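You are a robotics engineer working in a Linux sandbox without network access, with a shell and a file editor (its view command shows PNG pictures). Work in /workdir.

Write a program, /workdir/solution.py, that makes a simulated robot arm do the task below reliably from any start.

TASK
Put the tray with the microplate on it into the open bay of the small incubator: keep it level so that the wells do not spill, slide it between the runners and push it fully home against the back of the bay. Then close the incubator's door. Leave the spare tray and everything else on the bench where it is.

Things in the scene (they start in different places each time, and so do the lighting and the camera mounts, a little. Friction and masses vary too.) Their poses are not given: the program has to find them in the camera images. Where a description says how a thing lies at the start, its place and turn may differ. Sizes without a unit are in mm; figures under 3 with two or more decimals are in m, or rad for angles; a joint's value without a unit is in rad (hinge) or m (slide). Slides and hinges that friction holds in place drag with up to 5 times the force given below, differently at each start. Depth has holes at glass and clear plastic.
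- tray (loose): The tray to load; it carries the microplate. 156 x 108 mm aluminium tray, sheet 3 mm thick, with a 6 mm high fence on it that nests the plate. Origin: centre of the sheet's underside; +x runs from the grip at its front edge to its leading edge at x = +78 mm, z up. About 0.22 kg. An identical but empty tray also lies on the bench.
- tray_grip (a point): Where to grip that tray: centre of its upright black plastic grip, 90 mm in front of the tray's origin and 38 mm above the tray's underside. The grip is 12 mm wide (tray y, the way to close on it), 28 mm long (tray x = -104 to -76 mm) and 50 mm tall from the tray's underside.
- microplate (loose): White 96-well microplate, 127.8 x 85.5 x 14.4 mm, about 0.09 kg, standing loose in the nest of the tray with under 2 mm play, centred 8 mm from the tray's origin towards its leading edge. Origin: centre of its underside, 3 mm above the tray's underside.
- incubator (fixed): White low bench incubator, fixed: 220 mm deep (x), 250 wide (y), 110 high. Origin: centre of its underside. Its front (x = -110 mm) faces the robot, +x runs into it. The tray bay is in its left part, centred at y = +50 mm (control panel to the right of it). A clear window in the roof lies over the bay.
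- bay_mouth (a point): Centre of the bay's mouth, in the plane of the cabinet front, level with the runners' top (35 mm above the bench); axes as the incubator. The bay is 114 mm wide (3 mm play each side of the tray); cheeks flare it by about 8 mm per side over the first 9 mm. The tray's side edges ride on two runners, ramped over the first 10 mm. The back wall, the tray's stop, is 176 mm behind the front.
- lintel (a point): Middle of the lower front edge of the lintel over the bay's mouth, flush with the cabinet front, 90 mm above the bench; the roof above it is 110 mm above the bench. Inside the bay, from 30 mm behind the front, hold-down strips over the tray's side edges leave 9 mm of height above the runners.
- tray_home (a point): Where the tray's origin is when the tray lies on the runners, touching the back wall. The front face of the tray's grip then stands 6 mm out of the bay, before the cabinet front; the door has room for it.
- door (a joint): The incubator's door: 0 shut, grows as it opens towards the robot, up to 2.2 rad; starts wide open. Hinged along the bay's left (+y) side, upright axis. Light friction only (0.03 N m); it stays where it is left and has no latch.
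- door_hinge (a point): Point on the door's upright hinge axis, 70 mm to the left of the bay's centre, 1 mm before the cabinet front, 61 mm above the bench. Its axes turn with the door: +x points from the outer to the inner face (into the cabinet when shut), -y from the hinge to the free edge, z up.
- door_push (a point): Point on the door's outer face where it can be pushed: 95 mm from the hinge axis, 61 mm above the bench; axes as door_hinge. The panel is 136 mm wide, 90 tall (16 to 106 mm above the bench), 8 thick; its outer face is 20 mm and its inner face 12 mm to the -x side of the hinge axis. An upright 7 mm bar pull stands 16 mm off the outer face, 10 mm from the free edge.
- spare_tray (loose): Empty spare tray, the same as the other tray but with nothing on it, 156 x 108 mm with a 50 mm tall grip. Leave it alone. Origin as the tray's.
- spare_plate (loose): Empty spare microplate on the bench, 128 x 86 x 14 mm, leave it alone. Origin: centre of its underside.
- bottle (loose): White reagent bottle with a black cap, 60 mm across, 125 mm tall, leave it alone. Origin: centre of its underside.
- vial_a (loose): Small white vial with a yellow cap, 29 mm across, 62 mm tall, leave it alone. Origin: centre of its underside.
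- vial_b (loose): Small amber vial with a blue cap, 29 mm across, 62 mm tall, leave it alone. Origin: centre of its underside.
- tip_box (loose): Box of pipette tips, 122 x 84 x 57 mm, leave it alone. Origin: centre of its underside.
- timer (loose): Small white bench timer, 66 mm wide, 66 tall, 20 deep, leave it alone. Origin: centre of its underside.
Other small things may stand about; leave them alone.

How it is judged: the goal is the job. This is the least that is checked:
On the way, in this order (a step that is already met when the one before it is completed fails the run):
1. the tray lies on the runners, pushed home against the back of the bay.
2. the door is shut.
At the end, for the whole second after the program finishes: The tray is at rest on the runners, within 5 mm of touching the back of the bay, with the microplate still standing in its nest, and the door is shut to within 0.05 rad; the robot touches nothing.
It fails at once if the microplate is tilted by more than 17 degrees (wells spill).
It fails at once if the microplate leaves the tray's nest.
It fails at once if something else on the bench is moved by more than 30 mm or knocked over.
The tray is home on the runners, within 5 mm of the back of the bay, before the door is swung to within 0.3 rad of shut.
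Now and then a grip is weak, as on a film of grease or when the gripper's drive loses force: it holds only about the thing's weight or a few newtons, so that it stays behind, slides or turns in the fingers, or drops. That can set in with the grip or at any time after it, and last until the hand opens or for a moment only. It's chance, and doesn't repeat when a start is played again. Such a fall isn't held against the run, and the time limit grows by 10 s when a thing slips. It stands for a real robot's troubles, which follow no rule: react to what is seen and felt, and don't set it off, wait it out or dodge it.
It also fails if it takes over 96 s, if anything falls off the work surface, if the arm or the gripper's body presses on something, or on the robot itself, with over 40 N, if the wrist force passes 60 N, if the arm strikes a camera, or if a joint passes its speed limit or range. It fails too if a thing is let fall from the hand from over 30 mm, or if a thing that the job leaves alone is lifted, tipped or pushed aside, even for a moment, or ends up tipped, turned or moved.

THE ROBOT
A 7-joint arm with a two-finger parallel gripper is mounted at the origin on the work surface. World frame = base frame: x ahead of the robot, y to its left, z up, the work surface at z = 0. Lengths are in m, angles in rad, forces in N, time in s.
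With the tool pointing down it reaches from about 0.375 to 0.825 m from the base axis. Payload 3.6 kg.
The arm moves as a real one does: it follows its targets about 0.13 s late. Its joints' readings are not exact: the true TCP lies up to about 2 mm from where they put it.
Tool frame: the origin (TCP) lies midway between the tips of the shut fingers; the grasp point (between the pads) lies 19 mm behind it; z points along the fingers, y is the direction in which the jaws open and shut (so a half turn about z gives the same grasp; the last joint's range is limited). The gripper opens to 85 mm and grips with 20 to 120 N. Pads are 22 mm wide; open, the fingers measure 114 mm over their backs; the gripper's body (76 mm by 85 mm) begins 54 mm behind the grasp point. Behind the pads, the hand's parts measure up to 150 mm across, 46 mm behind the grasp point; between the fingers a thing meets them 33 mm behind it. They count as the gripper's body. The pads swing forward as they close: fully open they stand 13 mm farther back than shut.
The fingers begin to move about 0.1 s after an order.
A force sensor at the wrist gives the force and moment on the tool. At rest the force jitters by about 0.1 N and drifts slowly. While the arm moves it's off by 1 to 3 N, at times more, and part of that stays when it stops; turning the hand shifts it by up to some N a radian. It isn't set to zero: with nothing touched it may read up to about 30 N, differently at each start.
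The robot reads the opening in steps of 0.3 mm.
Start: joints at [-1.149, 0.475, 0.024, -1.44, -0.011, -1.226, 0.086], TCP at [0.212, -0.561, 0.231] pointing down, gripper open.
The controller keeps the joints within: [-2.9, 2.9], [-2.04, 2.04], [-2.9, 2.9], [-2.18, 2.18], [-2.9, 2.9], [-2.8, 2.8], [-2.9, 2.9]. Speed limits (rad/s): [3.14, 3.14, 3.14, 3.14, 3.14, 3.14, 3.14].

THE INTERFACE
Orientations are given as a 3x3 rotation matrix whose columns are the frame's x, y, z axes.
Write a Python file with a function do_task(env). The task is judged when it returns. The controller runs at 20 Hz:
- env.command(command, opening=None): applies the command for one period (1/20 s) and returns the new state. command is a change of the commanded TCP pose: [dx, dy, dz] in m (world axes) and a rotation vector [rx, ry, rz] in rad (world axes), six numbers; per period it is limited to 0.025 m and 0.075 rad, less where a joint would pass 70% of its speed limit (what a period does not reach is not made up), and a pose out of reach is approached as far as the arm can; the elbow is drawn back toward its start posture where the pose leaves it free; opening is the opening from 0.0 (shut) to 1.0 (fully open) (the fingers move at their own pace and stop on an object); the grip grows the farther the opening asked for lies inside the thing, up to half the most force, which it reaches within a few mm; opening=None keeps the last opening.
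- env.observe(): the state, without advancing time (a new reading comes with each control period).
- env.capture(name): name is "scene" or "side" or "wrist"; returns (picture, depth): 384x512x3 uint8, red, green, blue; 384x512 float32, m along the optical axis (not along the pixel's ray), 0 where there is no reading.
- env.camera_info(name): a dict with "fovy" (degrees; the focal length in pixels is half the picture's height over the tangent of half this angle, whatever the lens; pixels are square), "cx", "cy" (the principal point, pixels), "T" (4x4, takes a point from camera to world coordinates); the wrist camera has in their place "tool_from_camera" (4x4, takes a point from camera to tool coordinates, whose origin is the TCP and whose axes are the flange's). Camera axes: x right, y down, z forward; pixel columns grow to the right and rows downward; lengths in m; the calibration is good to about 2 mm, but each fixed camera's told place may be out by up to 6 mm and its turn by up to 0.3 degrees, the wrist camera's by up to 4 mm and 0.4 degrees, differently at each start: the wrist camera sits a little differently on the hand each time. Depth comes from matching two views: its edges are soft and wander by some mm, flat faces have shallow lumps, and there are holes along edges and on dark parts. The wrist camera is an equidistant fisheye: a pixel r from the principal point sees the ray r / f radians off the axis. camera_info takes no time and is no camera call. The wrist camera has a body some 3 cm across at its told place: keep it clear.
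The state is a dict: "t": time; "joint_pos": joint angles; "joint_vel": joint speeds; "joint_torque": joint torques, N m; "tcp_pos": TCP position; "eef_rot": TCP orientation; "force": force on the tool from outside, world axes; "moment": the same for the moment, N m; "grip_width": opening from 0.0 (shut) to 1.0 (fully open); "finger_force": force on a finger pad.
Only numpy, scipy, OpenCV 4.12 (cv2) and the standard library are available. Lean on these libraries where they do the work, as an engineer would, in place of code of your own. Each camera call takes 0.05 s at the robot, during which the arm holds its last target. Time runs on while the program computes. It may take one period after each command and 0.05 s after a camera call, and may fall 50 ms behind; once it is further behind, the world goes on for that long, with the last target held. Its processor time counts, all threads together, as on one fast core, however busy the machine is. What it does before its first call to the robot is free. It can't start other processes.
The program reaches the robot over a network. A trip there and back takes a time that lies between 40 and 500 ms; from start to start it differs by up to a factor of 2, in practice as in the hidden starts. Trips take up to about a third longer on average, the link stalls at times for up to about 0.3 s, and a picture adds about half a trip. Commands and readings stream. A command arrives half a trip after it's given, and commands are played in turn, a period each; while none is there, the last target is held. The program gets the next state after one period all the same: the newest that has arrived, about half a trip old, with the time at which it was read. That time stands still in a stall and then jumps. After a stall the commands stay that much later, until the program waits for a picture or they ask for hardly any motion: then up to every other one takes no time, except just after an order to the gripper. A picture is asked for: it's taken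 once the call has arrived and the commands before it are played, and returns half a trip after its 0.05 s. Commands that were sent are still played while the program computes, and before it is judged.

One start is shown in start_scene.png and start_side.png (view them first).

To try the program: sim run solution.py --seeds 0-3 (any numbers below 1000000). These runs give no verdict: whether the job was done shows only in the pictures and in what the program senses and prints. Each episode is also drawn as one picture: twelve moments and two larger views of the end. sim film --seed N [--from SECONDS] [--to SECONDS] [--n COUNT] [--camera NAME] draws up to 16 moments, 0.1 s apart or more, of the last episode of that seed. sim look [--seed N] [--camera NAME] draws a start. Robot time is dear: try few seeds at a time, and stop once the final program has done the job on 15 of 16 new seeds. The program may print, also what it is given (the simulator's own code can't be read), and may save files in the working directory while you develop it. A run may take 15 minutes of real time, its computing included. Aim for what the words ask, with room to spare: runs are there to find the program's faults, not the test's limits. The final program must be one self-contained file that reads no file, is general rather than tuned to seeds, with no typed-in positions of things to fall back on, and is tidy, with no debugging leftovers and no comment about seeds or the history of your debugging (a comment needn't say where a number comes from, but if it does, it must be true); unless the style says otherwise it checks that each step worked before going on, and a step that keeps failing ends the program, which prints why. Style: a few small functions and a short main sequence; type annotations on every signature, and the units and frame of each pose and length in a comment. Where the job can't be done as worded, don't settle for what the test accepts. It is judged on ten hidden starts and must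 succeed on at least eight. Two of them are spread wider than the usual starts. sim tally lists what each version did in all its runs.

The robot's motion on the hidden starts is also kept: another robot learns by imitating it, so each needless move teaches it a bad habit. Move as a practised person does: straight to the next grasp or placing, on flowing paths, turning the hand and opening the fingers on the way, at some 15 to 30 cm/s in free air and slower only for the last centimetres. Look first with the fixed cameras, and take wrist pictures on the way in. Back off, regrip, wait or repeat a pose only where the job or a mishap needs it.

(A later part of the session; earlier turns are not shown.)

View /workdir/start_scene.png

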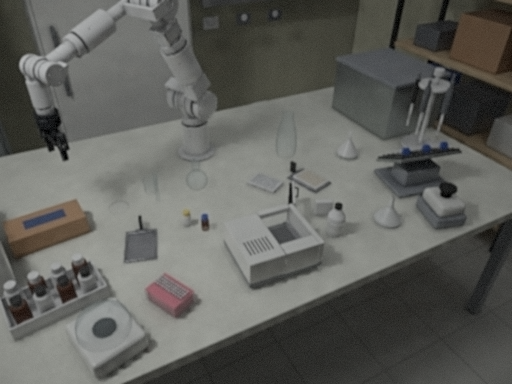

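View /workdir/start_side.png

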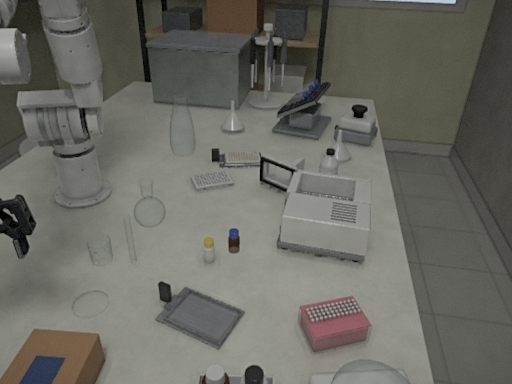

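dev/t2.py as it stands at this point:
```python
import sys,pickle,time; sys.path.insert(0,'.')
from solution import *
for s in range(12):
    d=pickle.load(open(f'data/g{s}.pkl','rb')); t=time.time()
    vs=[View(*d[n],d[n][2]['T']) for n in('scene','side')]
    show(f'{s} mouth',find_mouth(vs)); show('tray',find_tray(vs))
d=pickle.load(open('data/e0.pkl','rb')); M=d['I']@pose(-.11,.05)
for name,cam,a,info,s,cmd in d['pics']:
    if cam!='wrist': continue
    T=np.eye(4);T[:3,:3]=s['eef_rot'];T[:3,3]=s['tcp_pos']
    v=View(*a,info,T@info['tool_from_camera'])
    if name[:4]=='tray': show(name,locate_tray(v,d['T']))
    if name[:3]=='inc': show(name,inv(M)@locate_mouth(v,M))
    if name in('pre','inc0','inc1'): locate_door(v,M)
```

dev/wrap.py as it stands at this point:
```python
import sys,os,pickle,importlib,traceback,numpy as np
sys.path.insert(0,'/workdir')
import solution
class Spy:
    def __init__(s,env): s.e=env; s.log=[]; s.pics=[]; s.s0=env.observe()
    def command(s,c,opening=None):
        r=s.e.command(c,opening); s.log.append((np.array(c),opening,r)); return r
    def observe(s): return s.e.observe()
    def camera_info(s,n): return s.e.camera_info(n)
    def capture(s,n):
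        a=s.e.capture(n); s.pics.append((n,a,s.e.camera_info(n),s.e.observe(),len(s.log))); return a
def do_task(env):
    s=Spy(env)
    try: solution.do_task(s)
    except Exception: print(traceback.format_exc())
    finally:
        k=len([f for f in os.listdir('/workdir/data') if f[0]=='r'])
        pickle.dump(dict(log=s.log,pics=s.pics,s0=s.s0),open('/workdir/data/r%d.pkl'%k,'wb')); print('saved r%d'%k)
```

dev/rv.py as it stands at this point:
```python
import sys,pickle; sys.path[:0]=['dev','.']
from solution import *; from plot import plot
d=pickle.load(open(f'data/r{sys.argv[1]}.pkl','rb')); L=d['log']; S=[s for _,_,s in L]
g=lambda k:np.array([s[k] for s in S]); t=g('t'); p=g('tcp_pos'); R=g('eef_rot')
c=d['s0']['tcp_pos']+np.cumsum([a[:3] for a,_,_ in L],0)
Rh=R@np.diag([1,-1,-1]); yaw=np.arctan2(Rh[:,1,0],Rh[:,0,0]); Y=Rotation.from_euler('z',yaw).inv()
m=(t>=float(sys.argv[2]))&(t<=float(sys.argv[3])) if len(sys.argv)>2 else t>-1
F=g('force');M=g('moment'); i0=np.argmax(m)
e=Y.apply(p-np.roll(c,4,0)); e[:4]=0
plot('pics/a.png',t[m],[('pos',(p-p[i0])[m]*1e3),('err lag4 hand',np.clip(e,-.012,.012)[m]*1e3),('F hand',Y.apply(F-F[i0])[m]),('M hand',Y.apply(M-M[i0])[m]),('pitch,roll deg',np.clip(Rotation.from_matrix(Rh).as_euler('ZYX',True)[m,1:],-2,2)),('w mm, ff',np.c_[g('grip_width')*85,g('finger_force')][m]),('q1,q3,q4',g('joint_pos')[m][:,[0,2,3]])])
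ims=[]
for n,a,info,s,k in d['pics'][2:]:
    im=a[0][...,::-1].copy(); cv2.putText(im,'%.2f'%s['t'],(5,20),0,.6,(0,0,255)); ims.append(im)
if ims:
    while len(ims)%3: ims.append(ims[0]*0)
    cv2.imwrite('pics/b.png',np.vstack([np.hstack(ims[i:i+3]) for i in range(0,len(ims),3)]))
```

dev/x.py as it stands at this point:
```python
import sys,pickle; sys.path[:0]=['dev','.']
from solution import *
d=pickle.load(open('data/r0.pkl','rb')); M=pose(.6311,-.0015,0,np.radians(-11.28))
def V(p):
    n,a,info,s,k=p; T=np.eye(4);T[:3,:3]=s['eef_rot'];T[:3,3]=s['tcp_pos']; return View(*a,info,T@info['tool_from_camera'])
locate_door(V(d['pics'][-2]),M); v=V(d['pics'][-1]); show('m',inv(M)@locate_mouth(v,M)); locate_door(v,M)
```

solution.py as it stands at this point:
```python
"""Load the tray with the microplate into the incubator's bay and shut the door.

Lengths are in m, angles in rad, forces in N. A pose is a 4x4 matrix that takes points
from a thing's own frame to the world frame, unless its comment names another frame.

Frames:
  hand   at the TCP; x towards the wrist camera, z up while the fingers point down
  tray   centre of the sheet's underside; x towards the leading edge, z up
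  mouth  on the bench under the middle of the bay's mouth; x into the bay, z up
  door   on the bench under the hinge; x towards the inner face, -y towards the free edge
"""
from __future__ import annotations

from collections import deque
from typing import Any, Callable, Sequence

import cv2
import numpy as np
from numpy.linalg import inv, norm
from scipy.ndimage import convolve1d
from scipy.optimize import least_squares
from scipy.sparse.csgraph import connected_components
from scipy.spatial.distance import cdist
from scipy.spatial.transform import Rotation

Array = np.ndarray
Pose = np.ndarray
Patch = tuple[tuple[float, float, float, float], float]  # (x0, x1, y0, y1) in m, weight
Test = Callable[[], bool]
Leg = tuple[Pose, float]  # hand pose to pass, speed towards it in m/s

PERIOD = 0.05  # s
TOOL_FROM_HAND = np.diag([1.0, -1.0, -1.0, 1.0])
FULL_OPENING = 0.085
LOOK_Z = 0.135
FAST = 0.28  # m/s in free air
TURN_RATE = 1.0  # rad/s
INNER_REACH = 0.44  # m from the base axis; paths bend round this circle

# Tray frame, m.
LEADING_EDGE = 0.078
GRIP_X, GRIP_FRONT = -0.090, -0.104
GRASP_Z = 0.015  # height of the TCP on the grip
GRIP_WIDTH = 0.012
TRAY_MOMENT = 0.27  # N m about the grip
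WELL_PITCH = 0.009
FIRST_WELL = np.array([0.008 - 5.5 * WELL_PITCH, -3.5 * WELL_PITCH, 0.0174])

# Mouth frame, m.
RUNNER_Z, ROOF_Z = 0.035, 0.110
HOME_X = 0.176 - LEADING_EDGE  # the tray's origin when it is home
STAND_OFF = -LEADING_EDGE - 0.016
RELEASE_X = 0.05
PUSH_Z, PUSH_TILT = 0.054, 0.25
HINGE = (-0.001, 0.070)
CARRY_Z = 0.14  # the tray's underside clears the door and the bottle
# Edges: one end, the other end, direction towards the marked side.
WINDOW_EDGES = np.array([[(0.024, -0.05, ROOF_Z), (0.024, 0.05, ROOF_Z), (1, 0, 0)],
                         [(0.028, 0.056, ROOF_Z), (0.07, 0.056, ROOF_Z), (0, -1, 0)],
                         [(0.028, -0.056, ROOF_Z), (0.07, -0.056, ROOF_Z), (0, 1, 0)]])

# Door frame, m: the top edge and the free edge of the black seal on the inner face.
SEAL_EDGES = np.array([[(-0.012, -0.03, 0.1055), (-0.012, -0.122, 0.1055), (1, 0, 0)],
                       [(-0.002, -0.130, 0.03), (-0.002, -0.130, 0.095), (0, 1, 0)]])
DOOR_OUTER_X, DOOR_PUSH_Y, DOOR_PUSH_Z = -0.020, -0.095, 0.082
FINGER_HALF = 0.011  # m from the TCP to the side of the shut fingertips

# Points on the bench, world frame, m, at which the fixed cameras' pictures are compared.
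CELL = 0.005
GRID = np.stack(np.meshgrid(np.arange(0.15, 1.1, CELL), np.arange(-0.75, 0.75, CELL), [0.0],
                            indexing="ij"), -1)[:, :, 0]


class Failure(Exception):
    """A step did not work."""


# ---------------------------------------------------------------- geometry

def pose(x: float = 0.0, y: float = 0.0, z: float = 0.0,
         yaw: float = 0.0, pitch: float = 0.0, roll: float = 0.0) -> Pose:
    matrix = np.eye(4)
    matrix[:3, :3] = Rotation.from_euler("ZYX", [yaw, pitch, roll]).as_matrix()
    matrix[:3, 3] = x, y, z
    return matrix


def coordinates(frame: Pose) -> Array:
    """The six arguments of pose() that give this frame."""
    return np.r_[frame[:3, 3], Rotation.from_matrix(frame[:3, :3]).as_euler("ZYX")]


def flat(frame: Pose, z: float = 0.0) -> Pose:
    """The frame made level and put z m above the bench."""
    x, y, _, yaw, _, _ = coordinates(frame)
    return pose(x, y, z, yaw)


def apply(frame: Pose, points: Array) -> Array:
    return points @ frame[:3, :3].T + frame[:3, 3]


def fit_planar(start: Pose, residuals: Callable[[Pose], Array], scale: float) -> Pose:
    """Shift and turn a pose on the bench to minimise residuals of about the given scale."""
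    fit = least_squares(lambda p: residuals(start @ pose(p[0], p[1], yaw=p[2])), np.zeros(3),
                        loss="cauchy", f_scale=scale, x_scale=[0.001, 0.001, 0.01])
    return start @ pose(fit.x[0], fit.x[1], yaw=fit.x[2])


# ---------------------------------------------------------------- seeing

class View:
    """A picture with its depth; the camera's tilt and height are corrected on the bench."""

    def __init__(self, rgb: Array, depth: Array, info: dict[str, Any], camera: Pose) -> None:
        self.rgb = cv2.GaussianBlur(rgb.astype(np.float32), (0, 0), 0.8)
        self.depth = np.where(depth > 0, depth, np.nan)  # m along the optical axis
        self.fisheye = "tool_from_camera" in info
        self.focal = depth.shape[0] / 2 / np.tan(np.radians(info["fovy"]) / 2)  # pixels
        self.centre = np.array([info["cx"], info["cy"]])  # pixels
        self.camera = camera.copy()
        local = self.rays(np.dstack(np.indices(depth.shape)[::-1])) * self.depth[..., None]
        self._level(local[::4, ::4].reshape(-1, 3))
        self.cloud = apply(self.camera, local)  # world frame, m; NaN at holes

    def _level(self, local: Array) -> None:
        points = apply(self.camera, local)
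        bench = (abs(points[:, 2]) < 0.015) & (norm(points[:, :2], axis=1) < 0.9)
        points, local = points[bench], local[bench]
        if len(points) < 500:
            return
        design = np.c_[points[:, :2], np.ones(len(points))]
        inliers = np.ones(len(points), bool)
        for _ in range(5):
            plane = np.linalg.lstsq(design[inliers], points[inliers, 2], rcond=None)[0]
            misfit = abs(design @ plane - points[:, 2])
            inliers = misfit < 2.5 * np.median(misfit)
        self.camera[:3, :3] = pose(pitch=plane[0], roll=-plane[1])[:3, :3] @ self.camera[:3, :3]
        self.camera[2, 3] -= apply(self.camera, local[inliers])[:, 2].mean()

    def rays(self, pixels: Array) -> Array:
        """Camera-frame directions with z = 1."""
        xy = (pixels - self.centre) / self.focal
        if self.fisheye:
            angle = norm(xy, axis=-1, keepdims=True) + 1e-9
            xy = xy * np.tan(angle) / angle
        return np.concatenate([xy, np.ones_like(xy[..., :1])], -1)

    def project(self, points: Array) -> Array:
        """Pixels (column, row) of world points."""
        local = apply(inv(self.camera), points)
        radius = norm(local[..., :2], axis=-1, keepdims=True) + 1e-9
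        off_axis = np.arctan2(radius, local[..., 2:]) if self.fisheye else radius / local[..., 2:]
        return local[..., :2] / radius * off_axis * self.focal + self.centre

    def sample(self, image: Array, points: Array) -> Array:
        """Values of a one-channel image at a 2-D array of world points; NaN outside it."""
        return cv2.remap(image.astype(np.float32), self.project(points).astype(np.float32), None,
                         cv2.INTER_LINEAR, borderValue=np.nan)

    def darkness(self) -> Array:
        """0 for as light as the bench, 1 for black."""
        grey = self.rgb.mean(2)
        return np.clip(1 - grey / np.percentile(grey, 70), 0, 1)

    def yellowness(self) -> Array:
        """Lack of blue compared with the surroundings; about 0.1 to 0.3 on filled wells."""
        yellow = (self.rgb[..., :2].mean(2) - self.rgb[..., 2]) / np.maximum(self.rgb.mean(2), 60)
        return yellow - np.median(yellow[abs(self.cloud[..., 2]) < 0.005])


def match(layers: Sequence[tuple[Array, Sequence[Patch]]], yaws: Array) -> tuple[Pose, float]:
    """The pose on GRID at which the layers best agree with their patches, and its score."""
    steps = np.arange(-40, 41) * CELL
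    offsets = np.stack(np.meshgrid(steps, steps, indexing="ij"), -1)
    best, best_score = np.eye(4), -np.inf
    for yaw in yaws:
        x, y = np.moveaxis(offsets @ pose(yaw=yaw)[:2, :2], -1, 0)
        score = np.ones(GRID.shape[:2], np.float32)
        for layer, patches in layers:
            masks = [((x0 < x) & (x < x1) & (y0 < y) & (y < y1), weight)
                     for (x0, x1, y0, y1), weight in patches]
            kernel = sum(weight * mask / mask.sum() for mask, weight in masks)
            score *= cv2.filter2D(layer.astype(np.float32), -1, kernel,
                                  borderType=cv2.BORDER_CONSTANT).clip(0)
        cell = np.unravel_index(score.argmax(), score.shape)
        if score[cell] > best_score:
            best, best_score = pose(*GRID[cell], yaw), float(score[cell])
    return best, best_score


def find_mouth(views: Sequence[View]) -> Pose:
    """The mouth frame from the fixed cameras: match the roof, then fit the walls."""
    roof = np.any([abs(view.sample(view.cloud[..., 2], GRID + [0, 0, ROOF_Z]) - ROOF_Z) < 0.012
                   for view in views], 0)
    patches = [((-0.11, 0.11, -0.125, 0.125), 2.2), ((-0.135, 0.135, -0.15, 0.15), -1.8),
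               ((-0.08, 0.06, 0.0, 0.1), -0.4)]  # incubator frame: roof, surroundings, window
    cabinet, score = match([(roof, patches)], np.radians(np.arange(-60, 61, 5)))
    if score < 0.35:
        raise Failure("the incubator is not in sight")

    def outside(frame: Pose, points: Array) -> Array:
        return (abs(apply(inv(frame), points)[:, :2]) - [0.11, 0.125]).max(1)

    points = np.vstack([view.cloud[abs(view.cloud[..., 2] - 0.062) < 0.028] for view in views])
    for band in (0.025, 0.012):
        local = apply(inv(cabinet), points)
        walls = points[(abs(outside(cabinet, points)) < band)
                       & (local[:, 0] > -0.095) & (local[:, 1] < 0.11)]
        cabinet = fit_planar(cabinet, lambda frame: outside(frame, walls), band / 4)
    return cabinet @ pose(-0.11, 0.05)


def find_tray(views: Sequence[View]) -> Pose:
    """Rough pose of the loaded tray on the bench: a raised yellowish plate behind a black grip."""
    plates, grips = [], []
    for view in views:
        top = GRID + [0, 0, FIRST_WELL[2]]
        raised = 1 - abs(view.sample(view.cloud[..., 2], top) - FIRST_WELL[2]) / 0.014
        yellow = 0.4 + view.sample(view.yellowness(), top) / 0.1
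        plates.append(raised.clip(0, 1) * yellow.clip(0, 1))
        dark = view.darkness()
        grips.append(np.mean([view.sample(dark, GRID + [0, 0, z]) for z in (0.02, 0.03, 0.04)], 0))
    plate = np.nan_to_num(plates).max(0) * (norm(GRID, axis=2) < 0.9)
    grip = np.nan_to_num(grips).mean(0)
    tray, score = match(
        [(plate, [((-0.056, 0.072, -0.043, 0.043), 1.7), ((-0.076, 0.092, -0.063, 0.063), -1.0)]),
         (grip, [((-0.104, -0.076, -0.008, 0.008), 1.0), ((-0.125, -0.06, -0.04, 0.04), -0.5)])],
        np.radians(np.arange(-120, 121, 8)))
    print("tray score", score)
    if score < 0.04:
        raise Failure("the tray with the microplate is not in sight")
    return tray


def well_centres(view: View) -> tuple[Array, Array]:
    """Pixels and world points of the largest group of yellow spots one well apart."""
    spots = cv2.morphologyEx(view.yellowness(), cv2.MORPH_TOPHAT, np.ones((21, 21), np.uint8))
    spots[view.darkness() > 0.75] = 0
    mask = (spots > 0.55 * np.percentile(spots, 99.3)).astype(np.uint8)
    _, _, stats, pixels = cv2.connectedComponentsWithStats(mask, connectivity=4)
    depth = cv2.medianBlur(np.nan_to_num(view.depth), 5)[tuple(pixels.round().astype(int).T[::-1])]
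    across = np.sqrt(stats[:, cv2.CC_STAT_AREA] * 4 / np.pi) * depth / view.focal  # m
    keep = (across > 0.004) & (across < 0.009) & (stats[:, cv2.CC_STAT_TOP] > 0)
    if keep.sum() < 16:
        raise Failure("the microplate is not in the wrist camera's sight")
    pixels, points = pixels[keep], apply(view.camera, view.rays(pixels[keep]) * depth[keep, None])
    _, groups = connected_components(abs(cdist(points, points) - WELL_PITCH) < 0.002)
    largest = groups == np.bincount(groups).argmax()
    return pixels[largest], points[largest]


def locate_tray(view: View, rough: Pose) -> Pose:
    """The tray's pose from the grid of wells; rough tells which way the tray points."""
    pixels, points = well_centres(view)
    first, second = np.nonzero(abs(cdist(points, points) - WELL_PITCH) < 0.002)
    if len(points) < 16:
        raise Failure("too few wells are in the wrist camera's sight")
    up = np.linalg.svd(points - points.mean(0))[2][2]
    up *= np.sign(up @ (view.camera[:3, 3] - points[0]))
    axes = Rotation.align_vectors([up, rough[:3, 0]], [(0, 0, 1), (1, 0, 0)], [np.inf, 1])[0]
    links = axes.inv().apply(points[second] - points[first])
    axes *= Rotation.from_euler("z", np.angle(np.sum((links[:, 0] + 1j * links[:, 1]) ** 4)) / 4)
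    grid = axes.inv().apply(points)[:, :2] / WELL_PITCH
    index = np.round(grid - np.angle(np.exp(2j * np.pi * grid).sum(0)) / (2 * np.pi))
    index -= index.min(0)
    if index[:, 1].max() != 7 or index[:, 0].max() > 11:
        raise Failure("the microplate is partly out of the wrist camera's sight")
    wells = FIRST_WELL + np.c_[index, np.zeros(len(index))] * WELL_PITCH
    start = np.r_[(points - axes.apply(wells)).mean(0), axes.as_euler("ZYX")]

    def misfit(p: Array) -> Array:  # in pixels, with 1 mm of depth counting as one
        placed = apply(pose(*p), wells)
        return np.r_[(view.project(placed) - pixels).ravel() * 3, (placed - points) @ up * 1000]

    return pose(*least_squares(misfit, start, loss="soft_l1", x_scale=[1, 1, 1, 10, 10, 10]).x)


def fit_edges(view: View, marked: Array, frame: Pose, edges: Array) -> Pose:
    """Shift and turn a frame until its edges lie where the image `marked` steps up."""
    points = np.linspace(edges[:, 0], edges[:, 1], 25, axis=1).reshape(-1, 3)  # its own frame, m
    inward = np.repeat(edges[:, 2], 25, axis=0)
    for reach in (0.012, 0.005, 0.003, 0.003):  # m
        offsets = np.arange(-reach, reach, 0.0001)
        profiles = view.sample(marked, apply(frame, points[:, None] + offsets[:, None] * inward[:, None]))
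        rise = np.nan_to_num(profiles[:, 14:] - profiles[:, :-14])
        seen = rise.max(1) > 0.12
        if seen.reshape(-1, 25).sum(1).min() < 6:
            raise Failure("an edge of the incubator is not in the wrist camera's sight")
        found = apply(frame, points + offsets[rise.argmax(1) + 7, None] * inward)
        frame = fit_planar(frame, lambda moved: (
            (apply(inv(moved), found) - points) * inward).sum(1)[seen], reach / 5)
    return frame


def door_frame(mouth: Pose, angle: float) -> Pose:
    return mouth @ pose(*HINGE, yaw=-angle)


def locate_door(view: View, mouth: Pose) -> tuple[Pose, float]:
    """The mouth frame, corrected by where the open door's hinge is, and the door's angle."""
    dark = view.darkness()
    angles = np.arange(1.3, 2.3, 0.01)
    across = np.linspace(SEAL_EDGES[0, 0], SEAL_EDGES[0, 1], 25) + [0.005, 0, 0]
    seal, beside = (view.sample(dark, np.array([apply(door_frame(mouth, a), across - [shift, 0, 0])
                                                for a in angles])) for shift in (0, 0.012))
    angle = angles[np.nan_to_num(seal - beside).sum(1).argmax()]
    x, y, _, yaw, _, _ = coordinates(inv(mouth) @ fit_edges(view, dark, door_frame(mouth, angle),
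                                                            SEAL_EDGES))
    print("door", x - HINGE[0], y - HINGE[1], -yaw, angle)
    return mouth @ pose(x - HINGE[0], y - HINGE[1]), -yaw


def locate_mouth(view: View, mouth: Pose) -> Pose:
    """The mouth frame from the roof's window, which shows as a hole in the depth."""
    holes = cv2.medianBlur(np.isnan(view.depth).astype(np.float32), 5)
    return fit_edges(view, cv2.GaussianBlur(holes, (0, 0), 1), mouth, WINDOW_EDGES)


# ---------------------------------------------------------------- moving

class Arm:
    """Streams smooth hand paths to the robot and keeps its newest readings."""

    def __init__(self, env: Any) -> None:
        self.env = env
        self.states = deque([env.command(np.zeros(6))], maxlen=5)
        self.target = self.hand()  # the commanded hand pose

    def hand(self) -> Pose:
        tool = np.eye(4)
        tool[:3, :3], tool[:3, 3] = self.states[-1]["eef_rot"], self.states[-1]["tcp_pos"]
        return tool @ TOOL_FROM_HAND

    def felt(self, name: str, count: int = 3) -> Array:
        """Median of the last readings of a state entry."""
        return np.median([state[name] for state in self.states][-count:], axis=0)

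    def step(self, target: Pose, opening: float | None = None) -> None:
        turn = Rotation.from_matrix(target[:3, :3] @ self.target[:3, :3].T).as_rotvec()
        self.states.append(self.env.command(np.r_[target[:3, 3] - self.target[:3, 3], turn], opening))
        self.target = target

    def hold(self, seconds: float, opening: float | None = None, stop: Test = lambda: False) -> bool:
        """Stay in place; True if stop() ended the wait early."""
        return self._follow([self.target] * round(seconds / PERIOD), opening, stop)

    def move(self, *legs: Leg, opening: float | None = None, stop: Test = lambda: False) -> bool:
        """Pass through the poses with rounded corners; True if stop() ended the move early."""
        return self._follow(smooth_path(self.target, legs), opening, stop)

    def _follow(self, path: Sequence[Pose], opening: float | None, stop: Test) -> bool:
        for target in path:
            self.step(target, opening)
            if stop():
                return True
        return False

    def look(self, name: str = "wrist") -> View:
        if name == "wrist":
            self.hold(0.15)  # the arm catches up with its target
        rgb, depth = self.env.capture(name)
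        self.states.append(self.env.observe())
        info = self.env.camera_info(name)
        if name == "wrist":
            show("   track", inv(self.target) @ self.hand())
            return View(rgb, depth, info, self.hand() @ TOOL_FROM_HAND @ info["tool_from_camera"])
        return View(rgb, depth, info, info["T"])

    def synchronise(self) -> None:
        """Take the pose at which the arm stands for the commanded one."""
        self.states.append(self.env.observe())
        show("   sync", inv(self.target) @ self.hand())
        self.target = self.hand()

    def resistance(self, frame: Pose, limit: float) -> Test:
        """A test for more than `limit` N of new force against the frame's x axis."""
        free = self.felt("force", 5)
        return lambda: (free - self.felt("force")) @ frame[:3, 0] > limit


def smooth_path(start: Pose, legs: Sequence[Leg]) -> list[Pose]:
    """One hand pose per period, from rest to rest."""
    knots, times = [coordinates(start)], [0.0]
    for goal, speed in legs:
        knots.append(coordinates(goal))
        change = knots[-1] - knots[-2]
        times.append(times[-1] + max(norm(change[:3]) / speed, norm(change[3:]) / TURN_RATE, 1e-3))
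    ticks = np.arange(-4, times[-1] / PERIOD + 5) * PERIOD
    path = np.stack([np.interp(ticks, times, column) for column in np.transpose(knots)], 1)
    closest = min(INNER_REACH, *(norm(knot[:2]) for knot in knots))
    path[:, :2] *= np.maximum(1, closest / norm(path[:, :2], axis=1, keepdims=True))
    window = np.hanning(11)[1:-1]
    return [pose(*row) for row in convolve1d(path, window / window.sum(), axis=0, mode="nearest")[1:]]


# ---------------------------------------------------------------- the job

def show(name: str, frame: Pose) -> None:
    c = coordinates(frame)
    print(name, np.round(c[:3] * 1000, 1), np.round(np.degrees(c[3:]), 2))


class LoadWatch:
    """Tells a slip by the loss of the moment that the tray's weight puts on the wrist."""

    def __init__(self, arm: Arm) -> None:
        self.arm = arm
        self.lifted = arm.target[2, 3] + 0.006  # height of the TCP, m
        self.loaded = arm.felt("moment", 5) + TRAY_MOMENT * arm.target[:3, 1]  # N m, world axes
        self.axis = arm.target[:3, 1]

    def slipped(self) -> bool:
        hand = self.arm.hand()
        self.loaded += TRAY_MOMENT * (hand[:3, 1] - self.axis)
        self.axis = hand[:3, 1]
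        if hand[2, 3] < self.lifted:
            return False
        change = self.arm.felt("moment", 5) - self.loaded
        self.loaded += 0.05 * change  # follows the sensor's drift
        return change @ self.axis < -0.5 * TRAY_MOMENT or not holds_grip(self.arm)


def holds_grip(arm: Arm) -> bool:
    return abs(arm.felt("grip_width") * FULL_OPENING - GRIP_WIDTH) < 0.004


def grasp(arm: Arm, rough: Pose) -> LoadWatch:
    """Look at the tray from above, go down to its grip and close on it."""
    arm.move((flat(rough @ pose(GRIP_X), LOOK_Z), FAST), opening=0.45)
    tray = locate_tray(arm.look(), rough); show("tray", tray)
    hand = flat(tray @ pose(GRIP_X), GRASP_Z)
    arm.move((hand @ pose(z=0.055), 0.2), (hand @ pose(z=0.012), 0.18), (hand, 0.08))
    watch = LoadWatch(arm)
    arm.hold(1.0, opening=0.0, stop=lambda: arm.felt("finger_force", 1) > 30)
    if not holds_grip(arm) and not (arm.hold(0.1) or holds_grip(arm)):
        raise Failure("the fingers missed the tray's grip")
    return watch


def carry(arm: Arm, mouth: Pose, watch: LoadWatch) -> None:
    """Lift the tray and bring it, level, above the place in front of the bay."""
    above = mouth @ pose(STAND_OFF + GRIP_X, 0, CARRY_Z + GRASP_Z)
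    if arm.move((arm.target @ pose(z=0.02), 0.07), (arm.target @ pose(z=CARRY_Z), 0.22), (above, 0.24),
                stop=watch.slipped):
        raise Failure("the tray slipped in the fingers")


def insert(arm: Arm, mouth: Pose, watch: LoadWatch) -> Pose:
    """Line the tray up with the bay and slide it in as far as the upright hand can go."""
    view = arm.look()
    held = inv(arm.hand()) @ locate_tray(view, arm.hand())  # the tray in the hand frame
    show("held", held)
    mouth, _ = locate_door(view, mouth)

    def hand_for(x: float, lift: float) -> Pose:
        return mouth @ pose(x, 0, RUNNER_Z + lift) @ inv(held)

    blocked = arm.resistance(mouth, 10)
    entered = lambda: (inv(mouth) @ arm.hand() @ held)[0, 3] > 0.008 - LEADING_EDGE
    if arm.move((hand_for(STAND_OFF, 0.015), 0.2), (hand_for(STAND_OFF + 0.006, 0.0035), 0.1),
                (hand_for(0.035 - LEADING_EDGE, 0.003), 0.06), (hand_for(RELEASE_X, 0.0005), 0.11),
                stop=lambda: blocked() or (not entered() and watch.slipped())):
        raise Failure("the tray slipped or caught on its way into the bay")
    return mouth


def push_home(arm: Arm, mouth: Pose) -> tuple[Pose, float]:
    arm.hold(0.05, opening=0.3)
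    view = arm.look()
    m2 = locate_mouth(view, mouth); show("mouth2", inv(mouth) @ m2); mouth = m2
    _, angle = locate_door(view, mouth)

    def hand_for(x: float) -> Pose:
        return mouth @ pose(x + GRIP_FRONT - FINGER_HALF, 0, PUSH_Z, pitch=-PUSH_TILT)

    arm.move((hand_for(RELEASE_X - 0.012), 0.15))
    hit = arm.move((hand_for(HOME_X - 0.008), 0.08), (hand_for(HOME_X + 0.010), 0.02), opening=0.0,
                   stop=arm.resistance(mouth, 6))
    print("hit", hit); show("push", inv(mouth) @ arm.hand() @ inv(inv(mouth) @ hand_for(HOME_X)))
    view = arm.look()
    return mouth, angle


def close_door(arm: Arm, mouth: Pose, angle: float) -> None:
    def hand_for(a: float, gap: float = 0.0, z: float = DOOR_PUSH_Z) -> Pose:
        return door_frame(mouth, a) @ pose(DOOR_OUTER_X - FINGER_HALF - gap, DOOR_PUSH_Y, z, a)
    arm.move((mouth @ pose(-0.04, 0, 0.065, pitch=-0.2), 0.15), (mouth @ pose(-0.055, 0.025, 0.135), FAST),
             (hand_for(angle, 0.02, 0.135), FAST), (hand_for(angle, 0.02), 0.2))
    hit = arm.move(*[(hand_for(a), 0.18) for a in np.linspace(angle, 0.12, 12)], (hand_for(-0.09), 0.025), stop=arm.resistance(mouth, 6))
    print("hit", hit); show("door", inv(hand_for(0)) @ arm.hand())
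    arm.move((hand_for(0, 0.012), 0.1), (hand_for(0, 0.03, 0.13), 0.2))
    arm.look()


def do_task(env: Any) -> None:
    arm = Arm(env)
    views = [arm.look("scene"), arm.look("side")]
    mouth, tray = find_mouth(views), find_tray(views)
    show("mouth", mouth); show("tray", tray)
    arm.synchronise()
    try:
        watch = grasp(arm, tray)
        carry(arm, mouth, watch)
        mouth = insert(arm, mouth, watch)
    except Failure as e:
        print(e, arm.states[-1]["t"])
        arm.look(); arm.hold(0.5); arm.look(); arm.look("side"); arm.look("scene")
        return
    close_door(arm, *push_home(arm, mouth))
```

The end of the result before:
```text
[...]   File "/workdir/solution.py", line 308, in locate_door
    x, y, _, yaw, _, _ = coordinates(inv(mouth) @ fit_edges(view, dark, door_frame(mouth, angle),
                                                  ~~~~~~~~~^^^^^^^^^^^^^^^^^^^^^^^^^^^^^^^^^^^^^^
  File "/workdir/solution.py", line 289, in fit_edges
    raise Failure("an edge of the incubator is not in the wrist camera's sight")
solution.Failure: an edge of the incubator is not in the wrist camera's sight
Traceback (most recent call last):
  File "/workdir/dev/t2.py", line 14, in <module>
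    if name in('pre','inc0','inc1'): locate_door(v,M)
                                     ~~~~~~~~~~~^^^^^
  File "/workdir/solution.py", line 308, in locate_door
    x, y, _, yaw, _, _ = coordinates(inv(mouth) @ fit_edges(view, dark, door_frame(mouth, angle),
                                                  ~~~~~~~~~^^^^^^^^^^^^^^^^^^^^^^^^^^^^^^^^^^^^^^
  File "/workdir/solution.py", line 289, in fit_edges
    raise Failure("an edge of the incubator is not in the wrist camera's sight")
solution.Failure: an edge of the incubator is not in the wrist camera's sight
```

```bash
cd /workdir; python - <<'E'
s=open('solution.py').read()
a=s.index('def fit_edges'); b=s.index('def locate_mouth')
s=s[:a]+'''def fit_edges(view: View, marked: Array, frame: Pose, edges: Array) -> Pose:
    """Shift and turn a frame until its edges lie where the image `marked` steps up."""
    points = np.linspace(edges[:, 0], edges[:, 1], 25, axis=1)  # the frame's own, m
    pixels_per_m = view.focal / (view.camera[2, 3] - ROOF_Z)
    for reach in np.array([0.011, 0.005, 0.002]) * pixels_per_m:
        pixels = view.project(apply(frame, points))
        normals = np.gradient(pixels, axis=1)[..., ::-1] * [1, -1]
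        inward = view.project(apply(frame, points + 0.001 * edges[:, None, 2])) - pixels
        normals *= (np.sign((inward * normals).sum(-1)) / norm(normals, axis=-1))[..., None]
        offsets = np.arange(-reach, reach, 0.25)
        lines = pixels[..., None, :] + offsets[:, None] * normals[..., None, :]
        profiles = map_coordinates(marked, [lines[..., 1], lines[..., 0]], order=1, cval=np.nan)
        rise = np.nan_to_num(profiles[..., 8:] - profiles[..., :-8])
        seen = rise.max(-1) > 0.15
        if seen.sum(1).min() < 6:
            raise Failure("an edge of the incubator is not in the wrist camera's sight")
        found = pixels + offsets[rise.argmax(-1) + 4, None] * normals
        frame = fit_planar(frame, lambda moved: (
            (view.project(apply(moved, points)) - found) * normals).sum(-1)[seen], reach / 4)
    return frame


def door_frame(mouth: Pose, angle: float) -> Pose:
    return mouth @ pose(*HINGE, yaw=-angle)


def door_angle(view: View, mouth: Pose) -> float:
    """The angle at which the door's white top edge and its black seal stand out most."""
    angles = np.arange(-0.1, 2.3, 0.01)
    across = np.linspace(-0.007, 0.007, 8)  # m from the edge, towards the seal
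    strip = np.linspace(*SEAL_EDGES[0, :2], 20)[:, None] + across[:, None] * SEAL_EDGES[0, 2]
    points = np.array([apply(door_frame(mouth, angle), strip.reshape(-1, 3)) for angle in angles])
    dark = view.sample(view.darkness(), points).reshape(len(angles), 20, 8)
    return float(angles[np.nan_to_num(dark @ np.sign(across)).sum(1).argmax()])


def mouth_from_door(view: View, mouth: Pose) -> Pose:
    """The mouth frame, shifted to agree with where the open door's hinge is."""
    door = fit_edges(view, view.darkness(), door_frame(mouth, door_angle(view, mouth)), SEAL_EDGES)
    show("door", pose(-HINGE[0], -HINGE[1]) @ inv(mouth) @ door)
    return mouth @ pose(*((inv(mouth) @ door)[:2, 3] - HINGE))


'''+s[b:]
s=s.replace("import convolve1d","import convolve1d, map_coordinates").replace("mouth, _ = locate_door(view, mouth)","mouth = mouth_from_door(view, mouth)").replace("_, angle = locate_door(view, mouth)","angle = door_angle(view, mouth); print('angle', angle)")
s=s.replace("""0.13), 0.2))
    arm.look()""","""0.13), 0.2))
    view = arm.look(); m2 = locate_mouth(view, mouth); show("mouth4", inv(mouth) @ m2); print("angle", door_angle(view, m2))""")
open('solution.py','w').write(s)
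E
sed -i 's/locate_door(v,M)/mouth_from_door(v,M)/' dev/t2.py; sed -i 's/; locate_door(v,M)/; print(door_angle(v,M))/; s/locate_door/mouth_from_door/' dev/x.py; python dev/x.py;  python dev/t2.py | tail -10 && sim run dev/wrap.py --seeds 5; python dev/rv.py 1 2 99
```

View /workdir/pics/a.png

View /workdir/pics/b.png

```text
door [ 1.9 -0.5  0. ] [-115.79    0.      0.  ]
m [ 3.7 -0.9  0. ] [0.8 0.  0. ]
2.029999999999999
inc0 [4.3 0.4 0. ] [0.76 0.   0.  ]
door [ 5.6 -0.3  0. ] [-115.57    0.      0.  ]
inc0b [ 2.7 -0.2  0. ] [0.8 0.  0. ]
inc1 [ 3.3 -0.4  0. ] [0.67 0.   0.  ]
door [ 4.9 -2.1  0. ] [-115.55    0.      0.  ]
inc2 [0.1 0.2 0. ] [0.77 0.   0.  ]
door [1.2 0.5 0. ] [-115.69    0.      0.  ]
tray0 [608.8 329.6  -0. ] [4.72 0.1  0.03]
tray1 [608.5 329.7  -0. ] [ 4.72  0.1  -0.08]
tray2 [ 6.084e+02  3.296e+02 -1.000e-01] [ 4.74  0.01 -0.07]
seed 5: ran (18.72 s, 0.3 s of it while the program computed)
  peaks (forces smoothed over 0.04 s; joint_speed as a share of its limit): {'wrist_N': 34.96, 'joint_speed': 0.39}
  printed:
    tray score 0.32180967926979065
    mouth [639.5  36.2   0. ] [-5.04  0.    0.  ]
    tray [ 495. -375.    0.] [-24.   0.   0.]
       sync [0.  0.  0.1] [ 0.   -0.01  0.  ]
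       track [-1.8 -0.6  0.7] [ 0.04  0.06 -0.33]
    tray [ 497.2 -379.1   -0. ] [-26.97   0.13  -0.03]
       track [-1.9 -0.3  0.8] [ 0.01  0.02 -0.31]
    held [ 92.6  -0.5 -15.4] [0.12 0.   0.12]
    door [0.5 2.8 0. ] [-102.91    0.      0.  ]
       track [-0.6 -1.2  1. ] [-0.11 -0.09 -0.26]
    mouth2 [ 1.6 -0.3  0. ] [0.26 0.   0.  ]
    angle 1.819999999999999
    hit True
    push [-2.5 -1.  -0. ] [-0.3   0.29 -0.26]
       track [-6.7 -0.9  1.6] [-0.22  0.69 -0.38]
    hit True
    door [-3.6 -0.3  0.2] [ 0.03  0.43 -0.3 ]
       track [-2.   1.2  0. ] [ 0.07  0.11 -0.27]
    mouth4 [-0.5 -0.5  0. ] [-0.06  0.    0.  ]
    angle -0.01000000000000005
    saved r1
seed 5 drawn, picture: /workdir/pics/film_15_5.png
1 run
```

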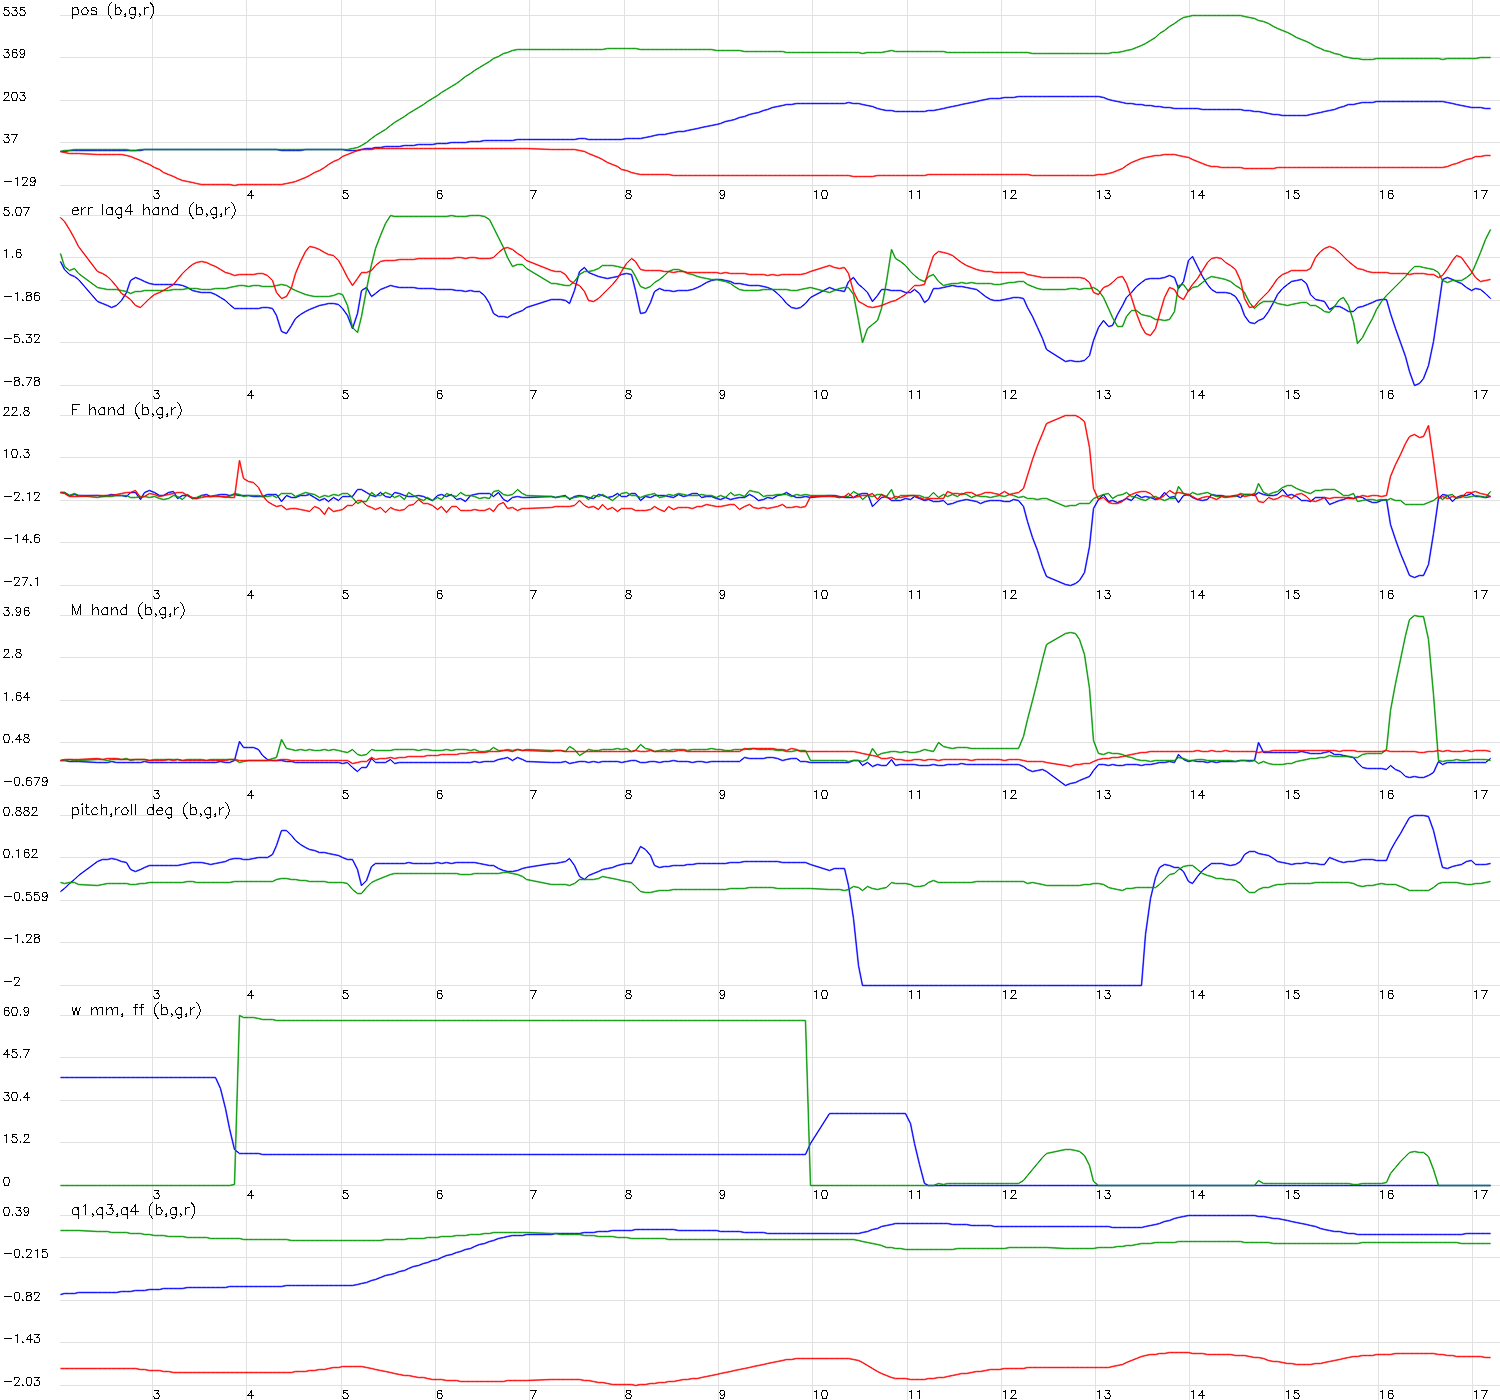

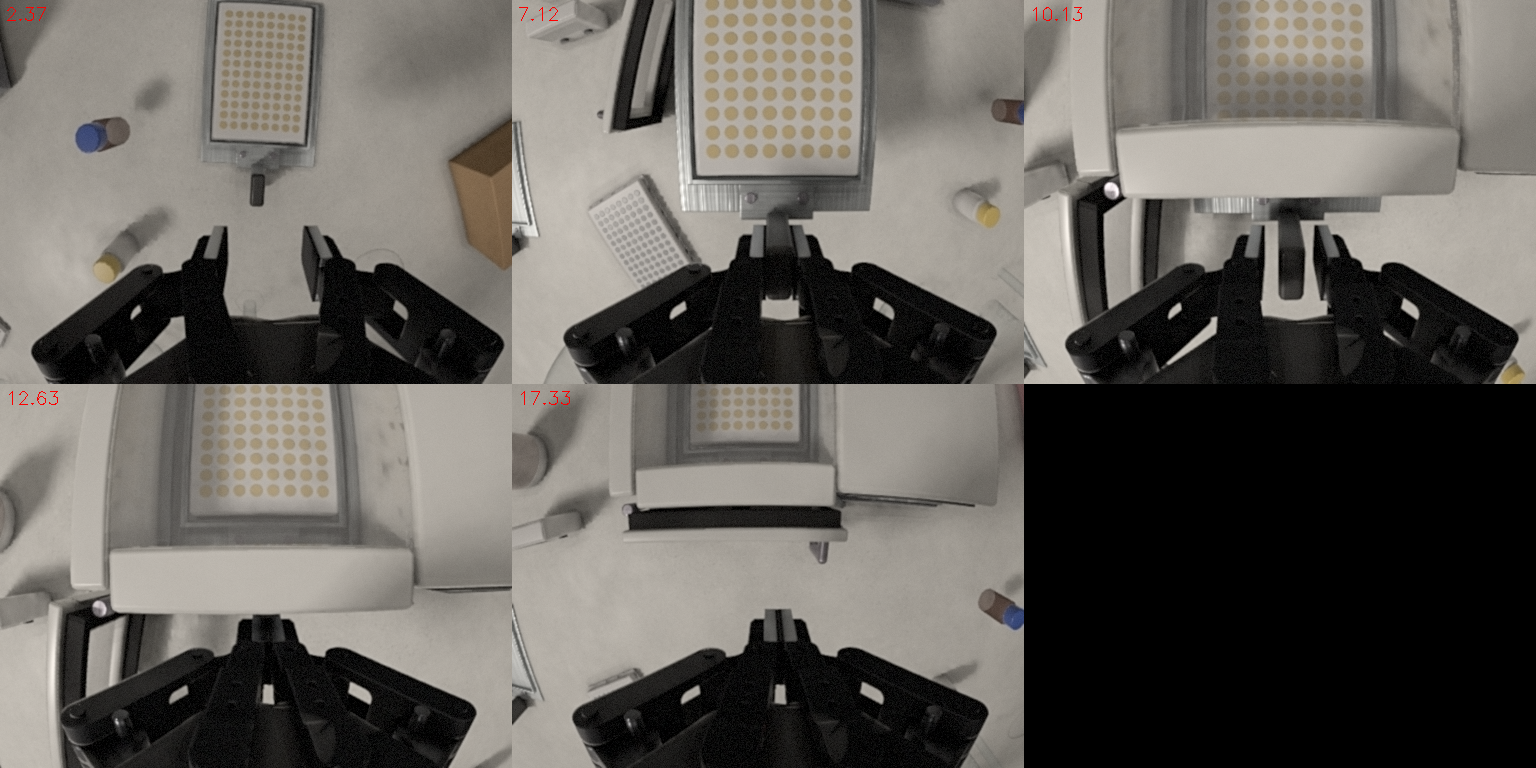

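```bash
cd /workdir; cat > dev/x.py <<'E'
import sys,pickle; sys.path[:0]=['dev','.']
from solution import *
ims=[]
def go(tag,a,info,s):
    T=np.eye(4);T[:3,:3]=s['eef_rot'];T[:3,3]=s['tcp_pos']; v=View(*a,info,T@info['tool_from_camera'])
    H=T@TOOL_FROM_HAND; L=apply(inv(H),v.cloud)*1e3; w=s['grip_width']*85/2; out=[]
    for sg in(1,-1):
        m=(L[...,1]*sg>w-4)&(L[...,1]*sg<w+14)&(L[...,2]>16)&(L[...,2]<32)&(abs(L[...,0]-11)<8)
        out+=[m.sum(),np.percentile(L[m][:,0],75).round(1),np.median(L[m][:,1]-sg*w).round(1)]
    print(tag,round(w,1),*out,'|',(apply(inv(H),v.camera[:3,3])*1e3).round(1))
    G=np.stack(np.meshgrid([.011],np.arange(.03,-.03,-.0002),np.arange(-.008,.042,.0002),indexing='ij'),-1)[0].transpose(1,0,2)
    if w<20:
        im=np.nan_to_num(v.sample(v.rgb.mean(2),apply(H,G))); im=cv2.cvtColor((255*(im/200).clip(0,1)**.6).astype('u1'),8)
        cv2.line(im,(150,0),(150,250),(0,0,255));cv2.line(im,(0,40),(300,40),(0,0,255))
        X=v.sample(L[...,0],apply(H,G)); z=cv2.applyColorMap(np.nan_to_num((X-3)/16*255).clip(0,255).astype('u1'),cv2.COLORMAP_TURBO); ims.append(np.vstack([im,z]))
for r in(0,1):
    d=pickle.load(open(f'data/r{r}.pkl','rb'))
    for n,a,info,s,k in d['pics'][2:]: go(f'r{r}',a,info,s)
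for g in range(12):
    d=pickle.load(open(f'data/g{g}.pkl','rb')); go(g,d['wrist'][:2],d['wrist'][2],d['state'])
cv2.imwrite('pics/a.png',np.vstack([np.hstack(ims[:4]),np.hstack(ims[4:8])]))
E
python dev/x.py
```

View /workdir/pics/a.png

```text
r0 21.2 494 10.2 3.2 466 9.9 -4.9 | [ 73.2   5.1 143. ]
r0 5.7 503 11.1 2.8 535 17.8 -4.4 | [ 73.2   5.1 142.6]
r0 5.7 540 10.7 3.1 544 17.9 -4.5 | [ 73.2   5.1 142. ]
r0 5.7 555 10.6 3.4 501 17.9 -4.1 | [ 73.2   5.1 142.6]
r1 19.2 450 14.7 3.7 479 14.5 -3.0 | [ 73.2   5.  146.1]
r1 5.5 531 15.2 3.3 522 15.5 -3.6 | [ 73.2   5.  145.2]
r1 12.7 423 14.5 4.4 430 14.6 -3.5 | [ 73.2   5.  145.3]
r1 -0.0 578 15.4 4.5 523 15.5 -3.9 | [ 73.6   5.  144.5]
r1 0.0 509 15.0 3.9 514 15.0 -3.9 | [ 73.2   5.  145.2]
0 42.5 350 9.8 -0.1 269 10.1 -2.7 | [ 73.2   5.1 142.3]
1 42.5 302 10.5 4.3 347 10.4 2.2 | [ 73.2   5.1 143.8]
2 42.5 223 8.2 3.6 207 8.2 -1.9 | [ 73.2   5.1 147.2]
3 42.5 367 12.0 0.7 325 11.6 -0.7 | [ 73.2   5.1 143.9]
4 42.5 325 12.2 1.0 300 12.4 -0.5 | [ 73.2   5.1 148.8]
5 42.5 398 14.3 0.4 366 14.1 -0.8 | [ 73.2   5.1 145.1]
6 42.5 384 11.5 0.2 325 11.6 -1.9 | [ 73.2   5.1 142.2]
7 42.5 336 11.5 3.4 317 12.2 0.7 | [ 73.2   5.1 144.3]
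8 42.5 345 11.1 3.0 336 10.8 1.1 | [ 73.2   5.1 143.1]
9 42.5 386 10.7 0.4 315 10.6 -2.0 | [ 73.2   5.1 143.6]
10 42.5 305 9.5 4.2 307 9.8 0.7 | [ 73.2   5.1 143.9]
11 42.5 263 8.7 2.2 278 9.0 -1.8 | [ 73.2   5.1 145. ]
```

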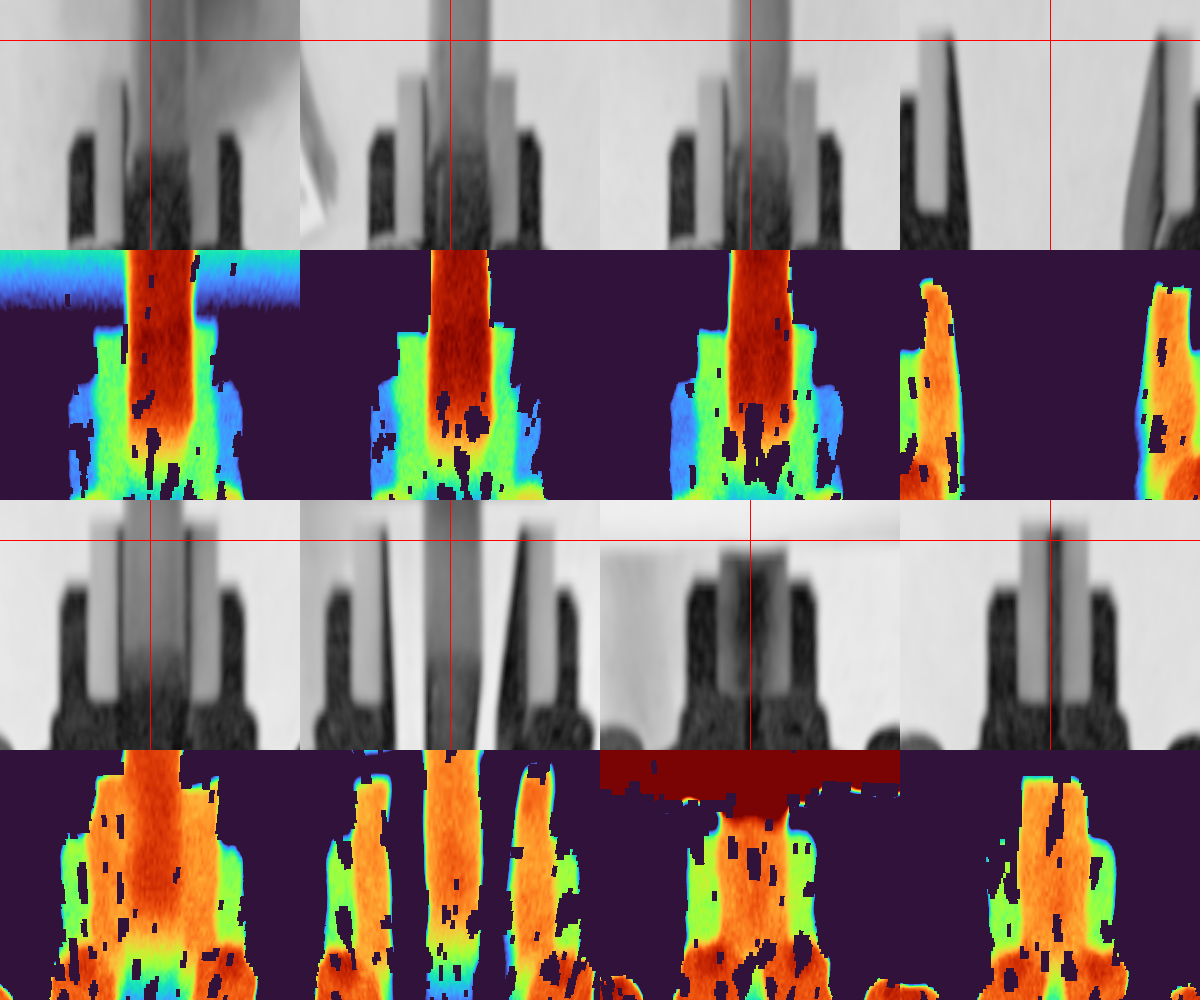

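```bash
cd /workdir; cat > dev/x.py <<'E'
import sys,pickle; sys.path[:0]=['dev','.']
from solution import *
for g in range(12):
    d=pickle.load(open(f'data/g{g}.pkl','rb')); s=d['state']; T=np.eye(4);T[:3,:3]=s['eef_rot'];T[:3,3]=s['tcp_pos']
    vs=[View(*d[n],d[n][2]['T']) for n in('scene','side')]; M=find_mouth(vs)
    show('%d door %.2f %.2f'%(g,door_angle(vs[1],M),door_angle(vs[0],M)),T@TOOL_FROM_HAND)
d=pickle.load(open(f'data/g0.pkl','rb')); v=View(*d['side'],d['side'][2]['T'])
def at(px,z=0):
    r=v.camera[:3,:3]@v.rays(np.array(px,float)); o=v.camera[:3,3]; return o+r*(z-o[2])/r[2]
for n,b,t in(('round',(142,218),(137,178)),('tall',(174,146),(171,100)),('beaker',(93,255),(89,236)),('tube',(124,255),(118,212))):
    p=at(b); zs=np.arange(0,.3,.002); z=zs[np.argmin([abs(v.project(p+[0,0,z])[1]-t[1]) for z in zs])]; print(n,p.round(3),z)
E
python dev/x.py
```

```text
0 door 1.97 2.02 [ 213.6 -561.2  230.9] [-6.926e+01 -6.000e-02  2.600e-01]
1 door 0.03 1.82 [ 213.6 -561.2  230.9] [-6.925e+01 -6.000e-02  2.600e-01]
2 door 1.95 1.95 [ 213.6 -561.2  230.9] [-6.925e+01 -6.000e-02  2.600e-01]
3 door 1.84 1.80 [ 213.6 -561.2  230.9] [-6.926e+01 -6.000e-02  2.600e-01]
4 door 1.81 1.87 [ 213.6 -561.2  230.9] [-6.925e+01 -6.000e-02  2.600e-01]
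5 door 1.68 1.79 [ 213.6 -561.2  230.9] [-6.925e+01 -5.000e-02  2.600e-01]
6 door 1.90 1.92 [ 213.5 -561.2  230.9] [-6.926e+01 -6.000e-02  2.600e-01]
7 door 1.89 2.02 [ 213.5 -561.2  230.9] [-6.926e+01 -5.000e-02  2.600e-01]
8 door 0.01 2.08 [ 213.6 -561.2  230.9] [-6.926e+01 -6.000e-02  2.600e-01]
9 door 0.03 1.71 [ 213.6 -561.2  230.9] [-6.925e+01 -6.000e-02  2.600e-01]
10 door 1.73 1.85 [ 213.6 -561.2  230.9] [-6.925e+01 -6.000e-02  2.600e-01]
11 door 2.00 1.98 [ 213.6 -561.2  230.9] [-6.926e+01 -6.000e-02  2.600e-01]
round [ 0.265 -0.111  0.   ] 0.128
tall [0.204 0.349 0.   ] 0.178
beaker [ 0.208 -0.279  0.   ] 0.058
tube [ 0.282 -0.266  0.   ] 0.126
```

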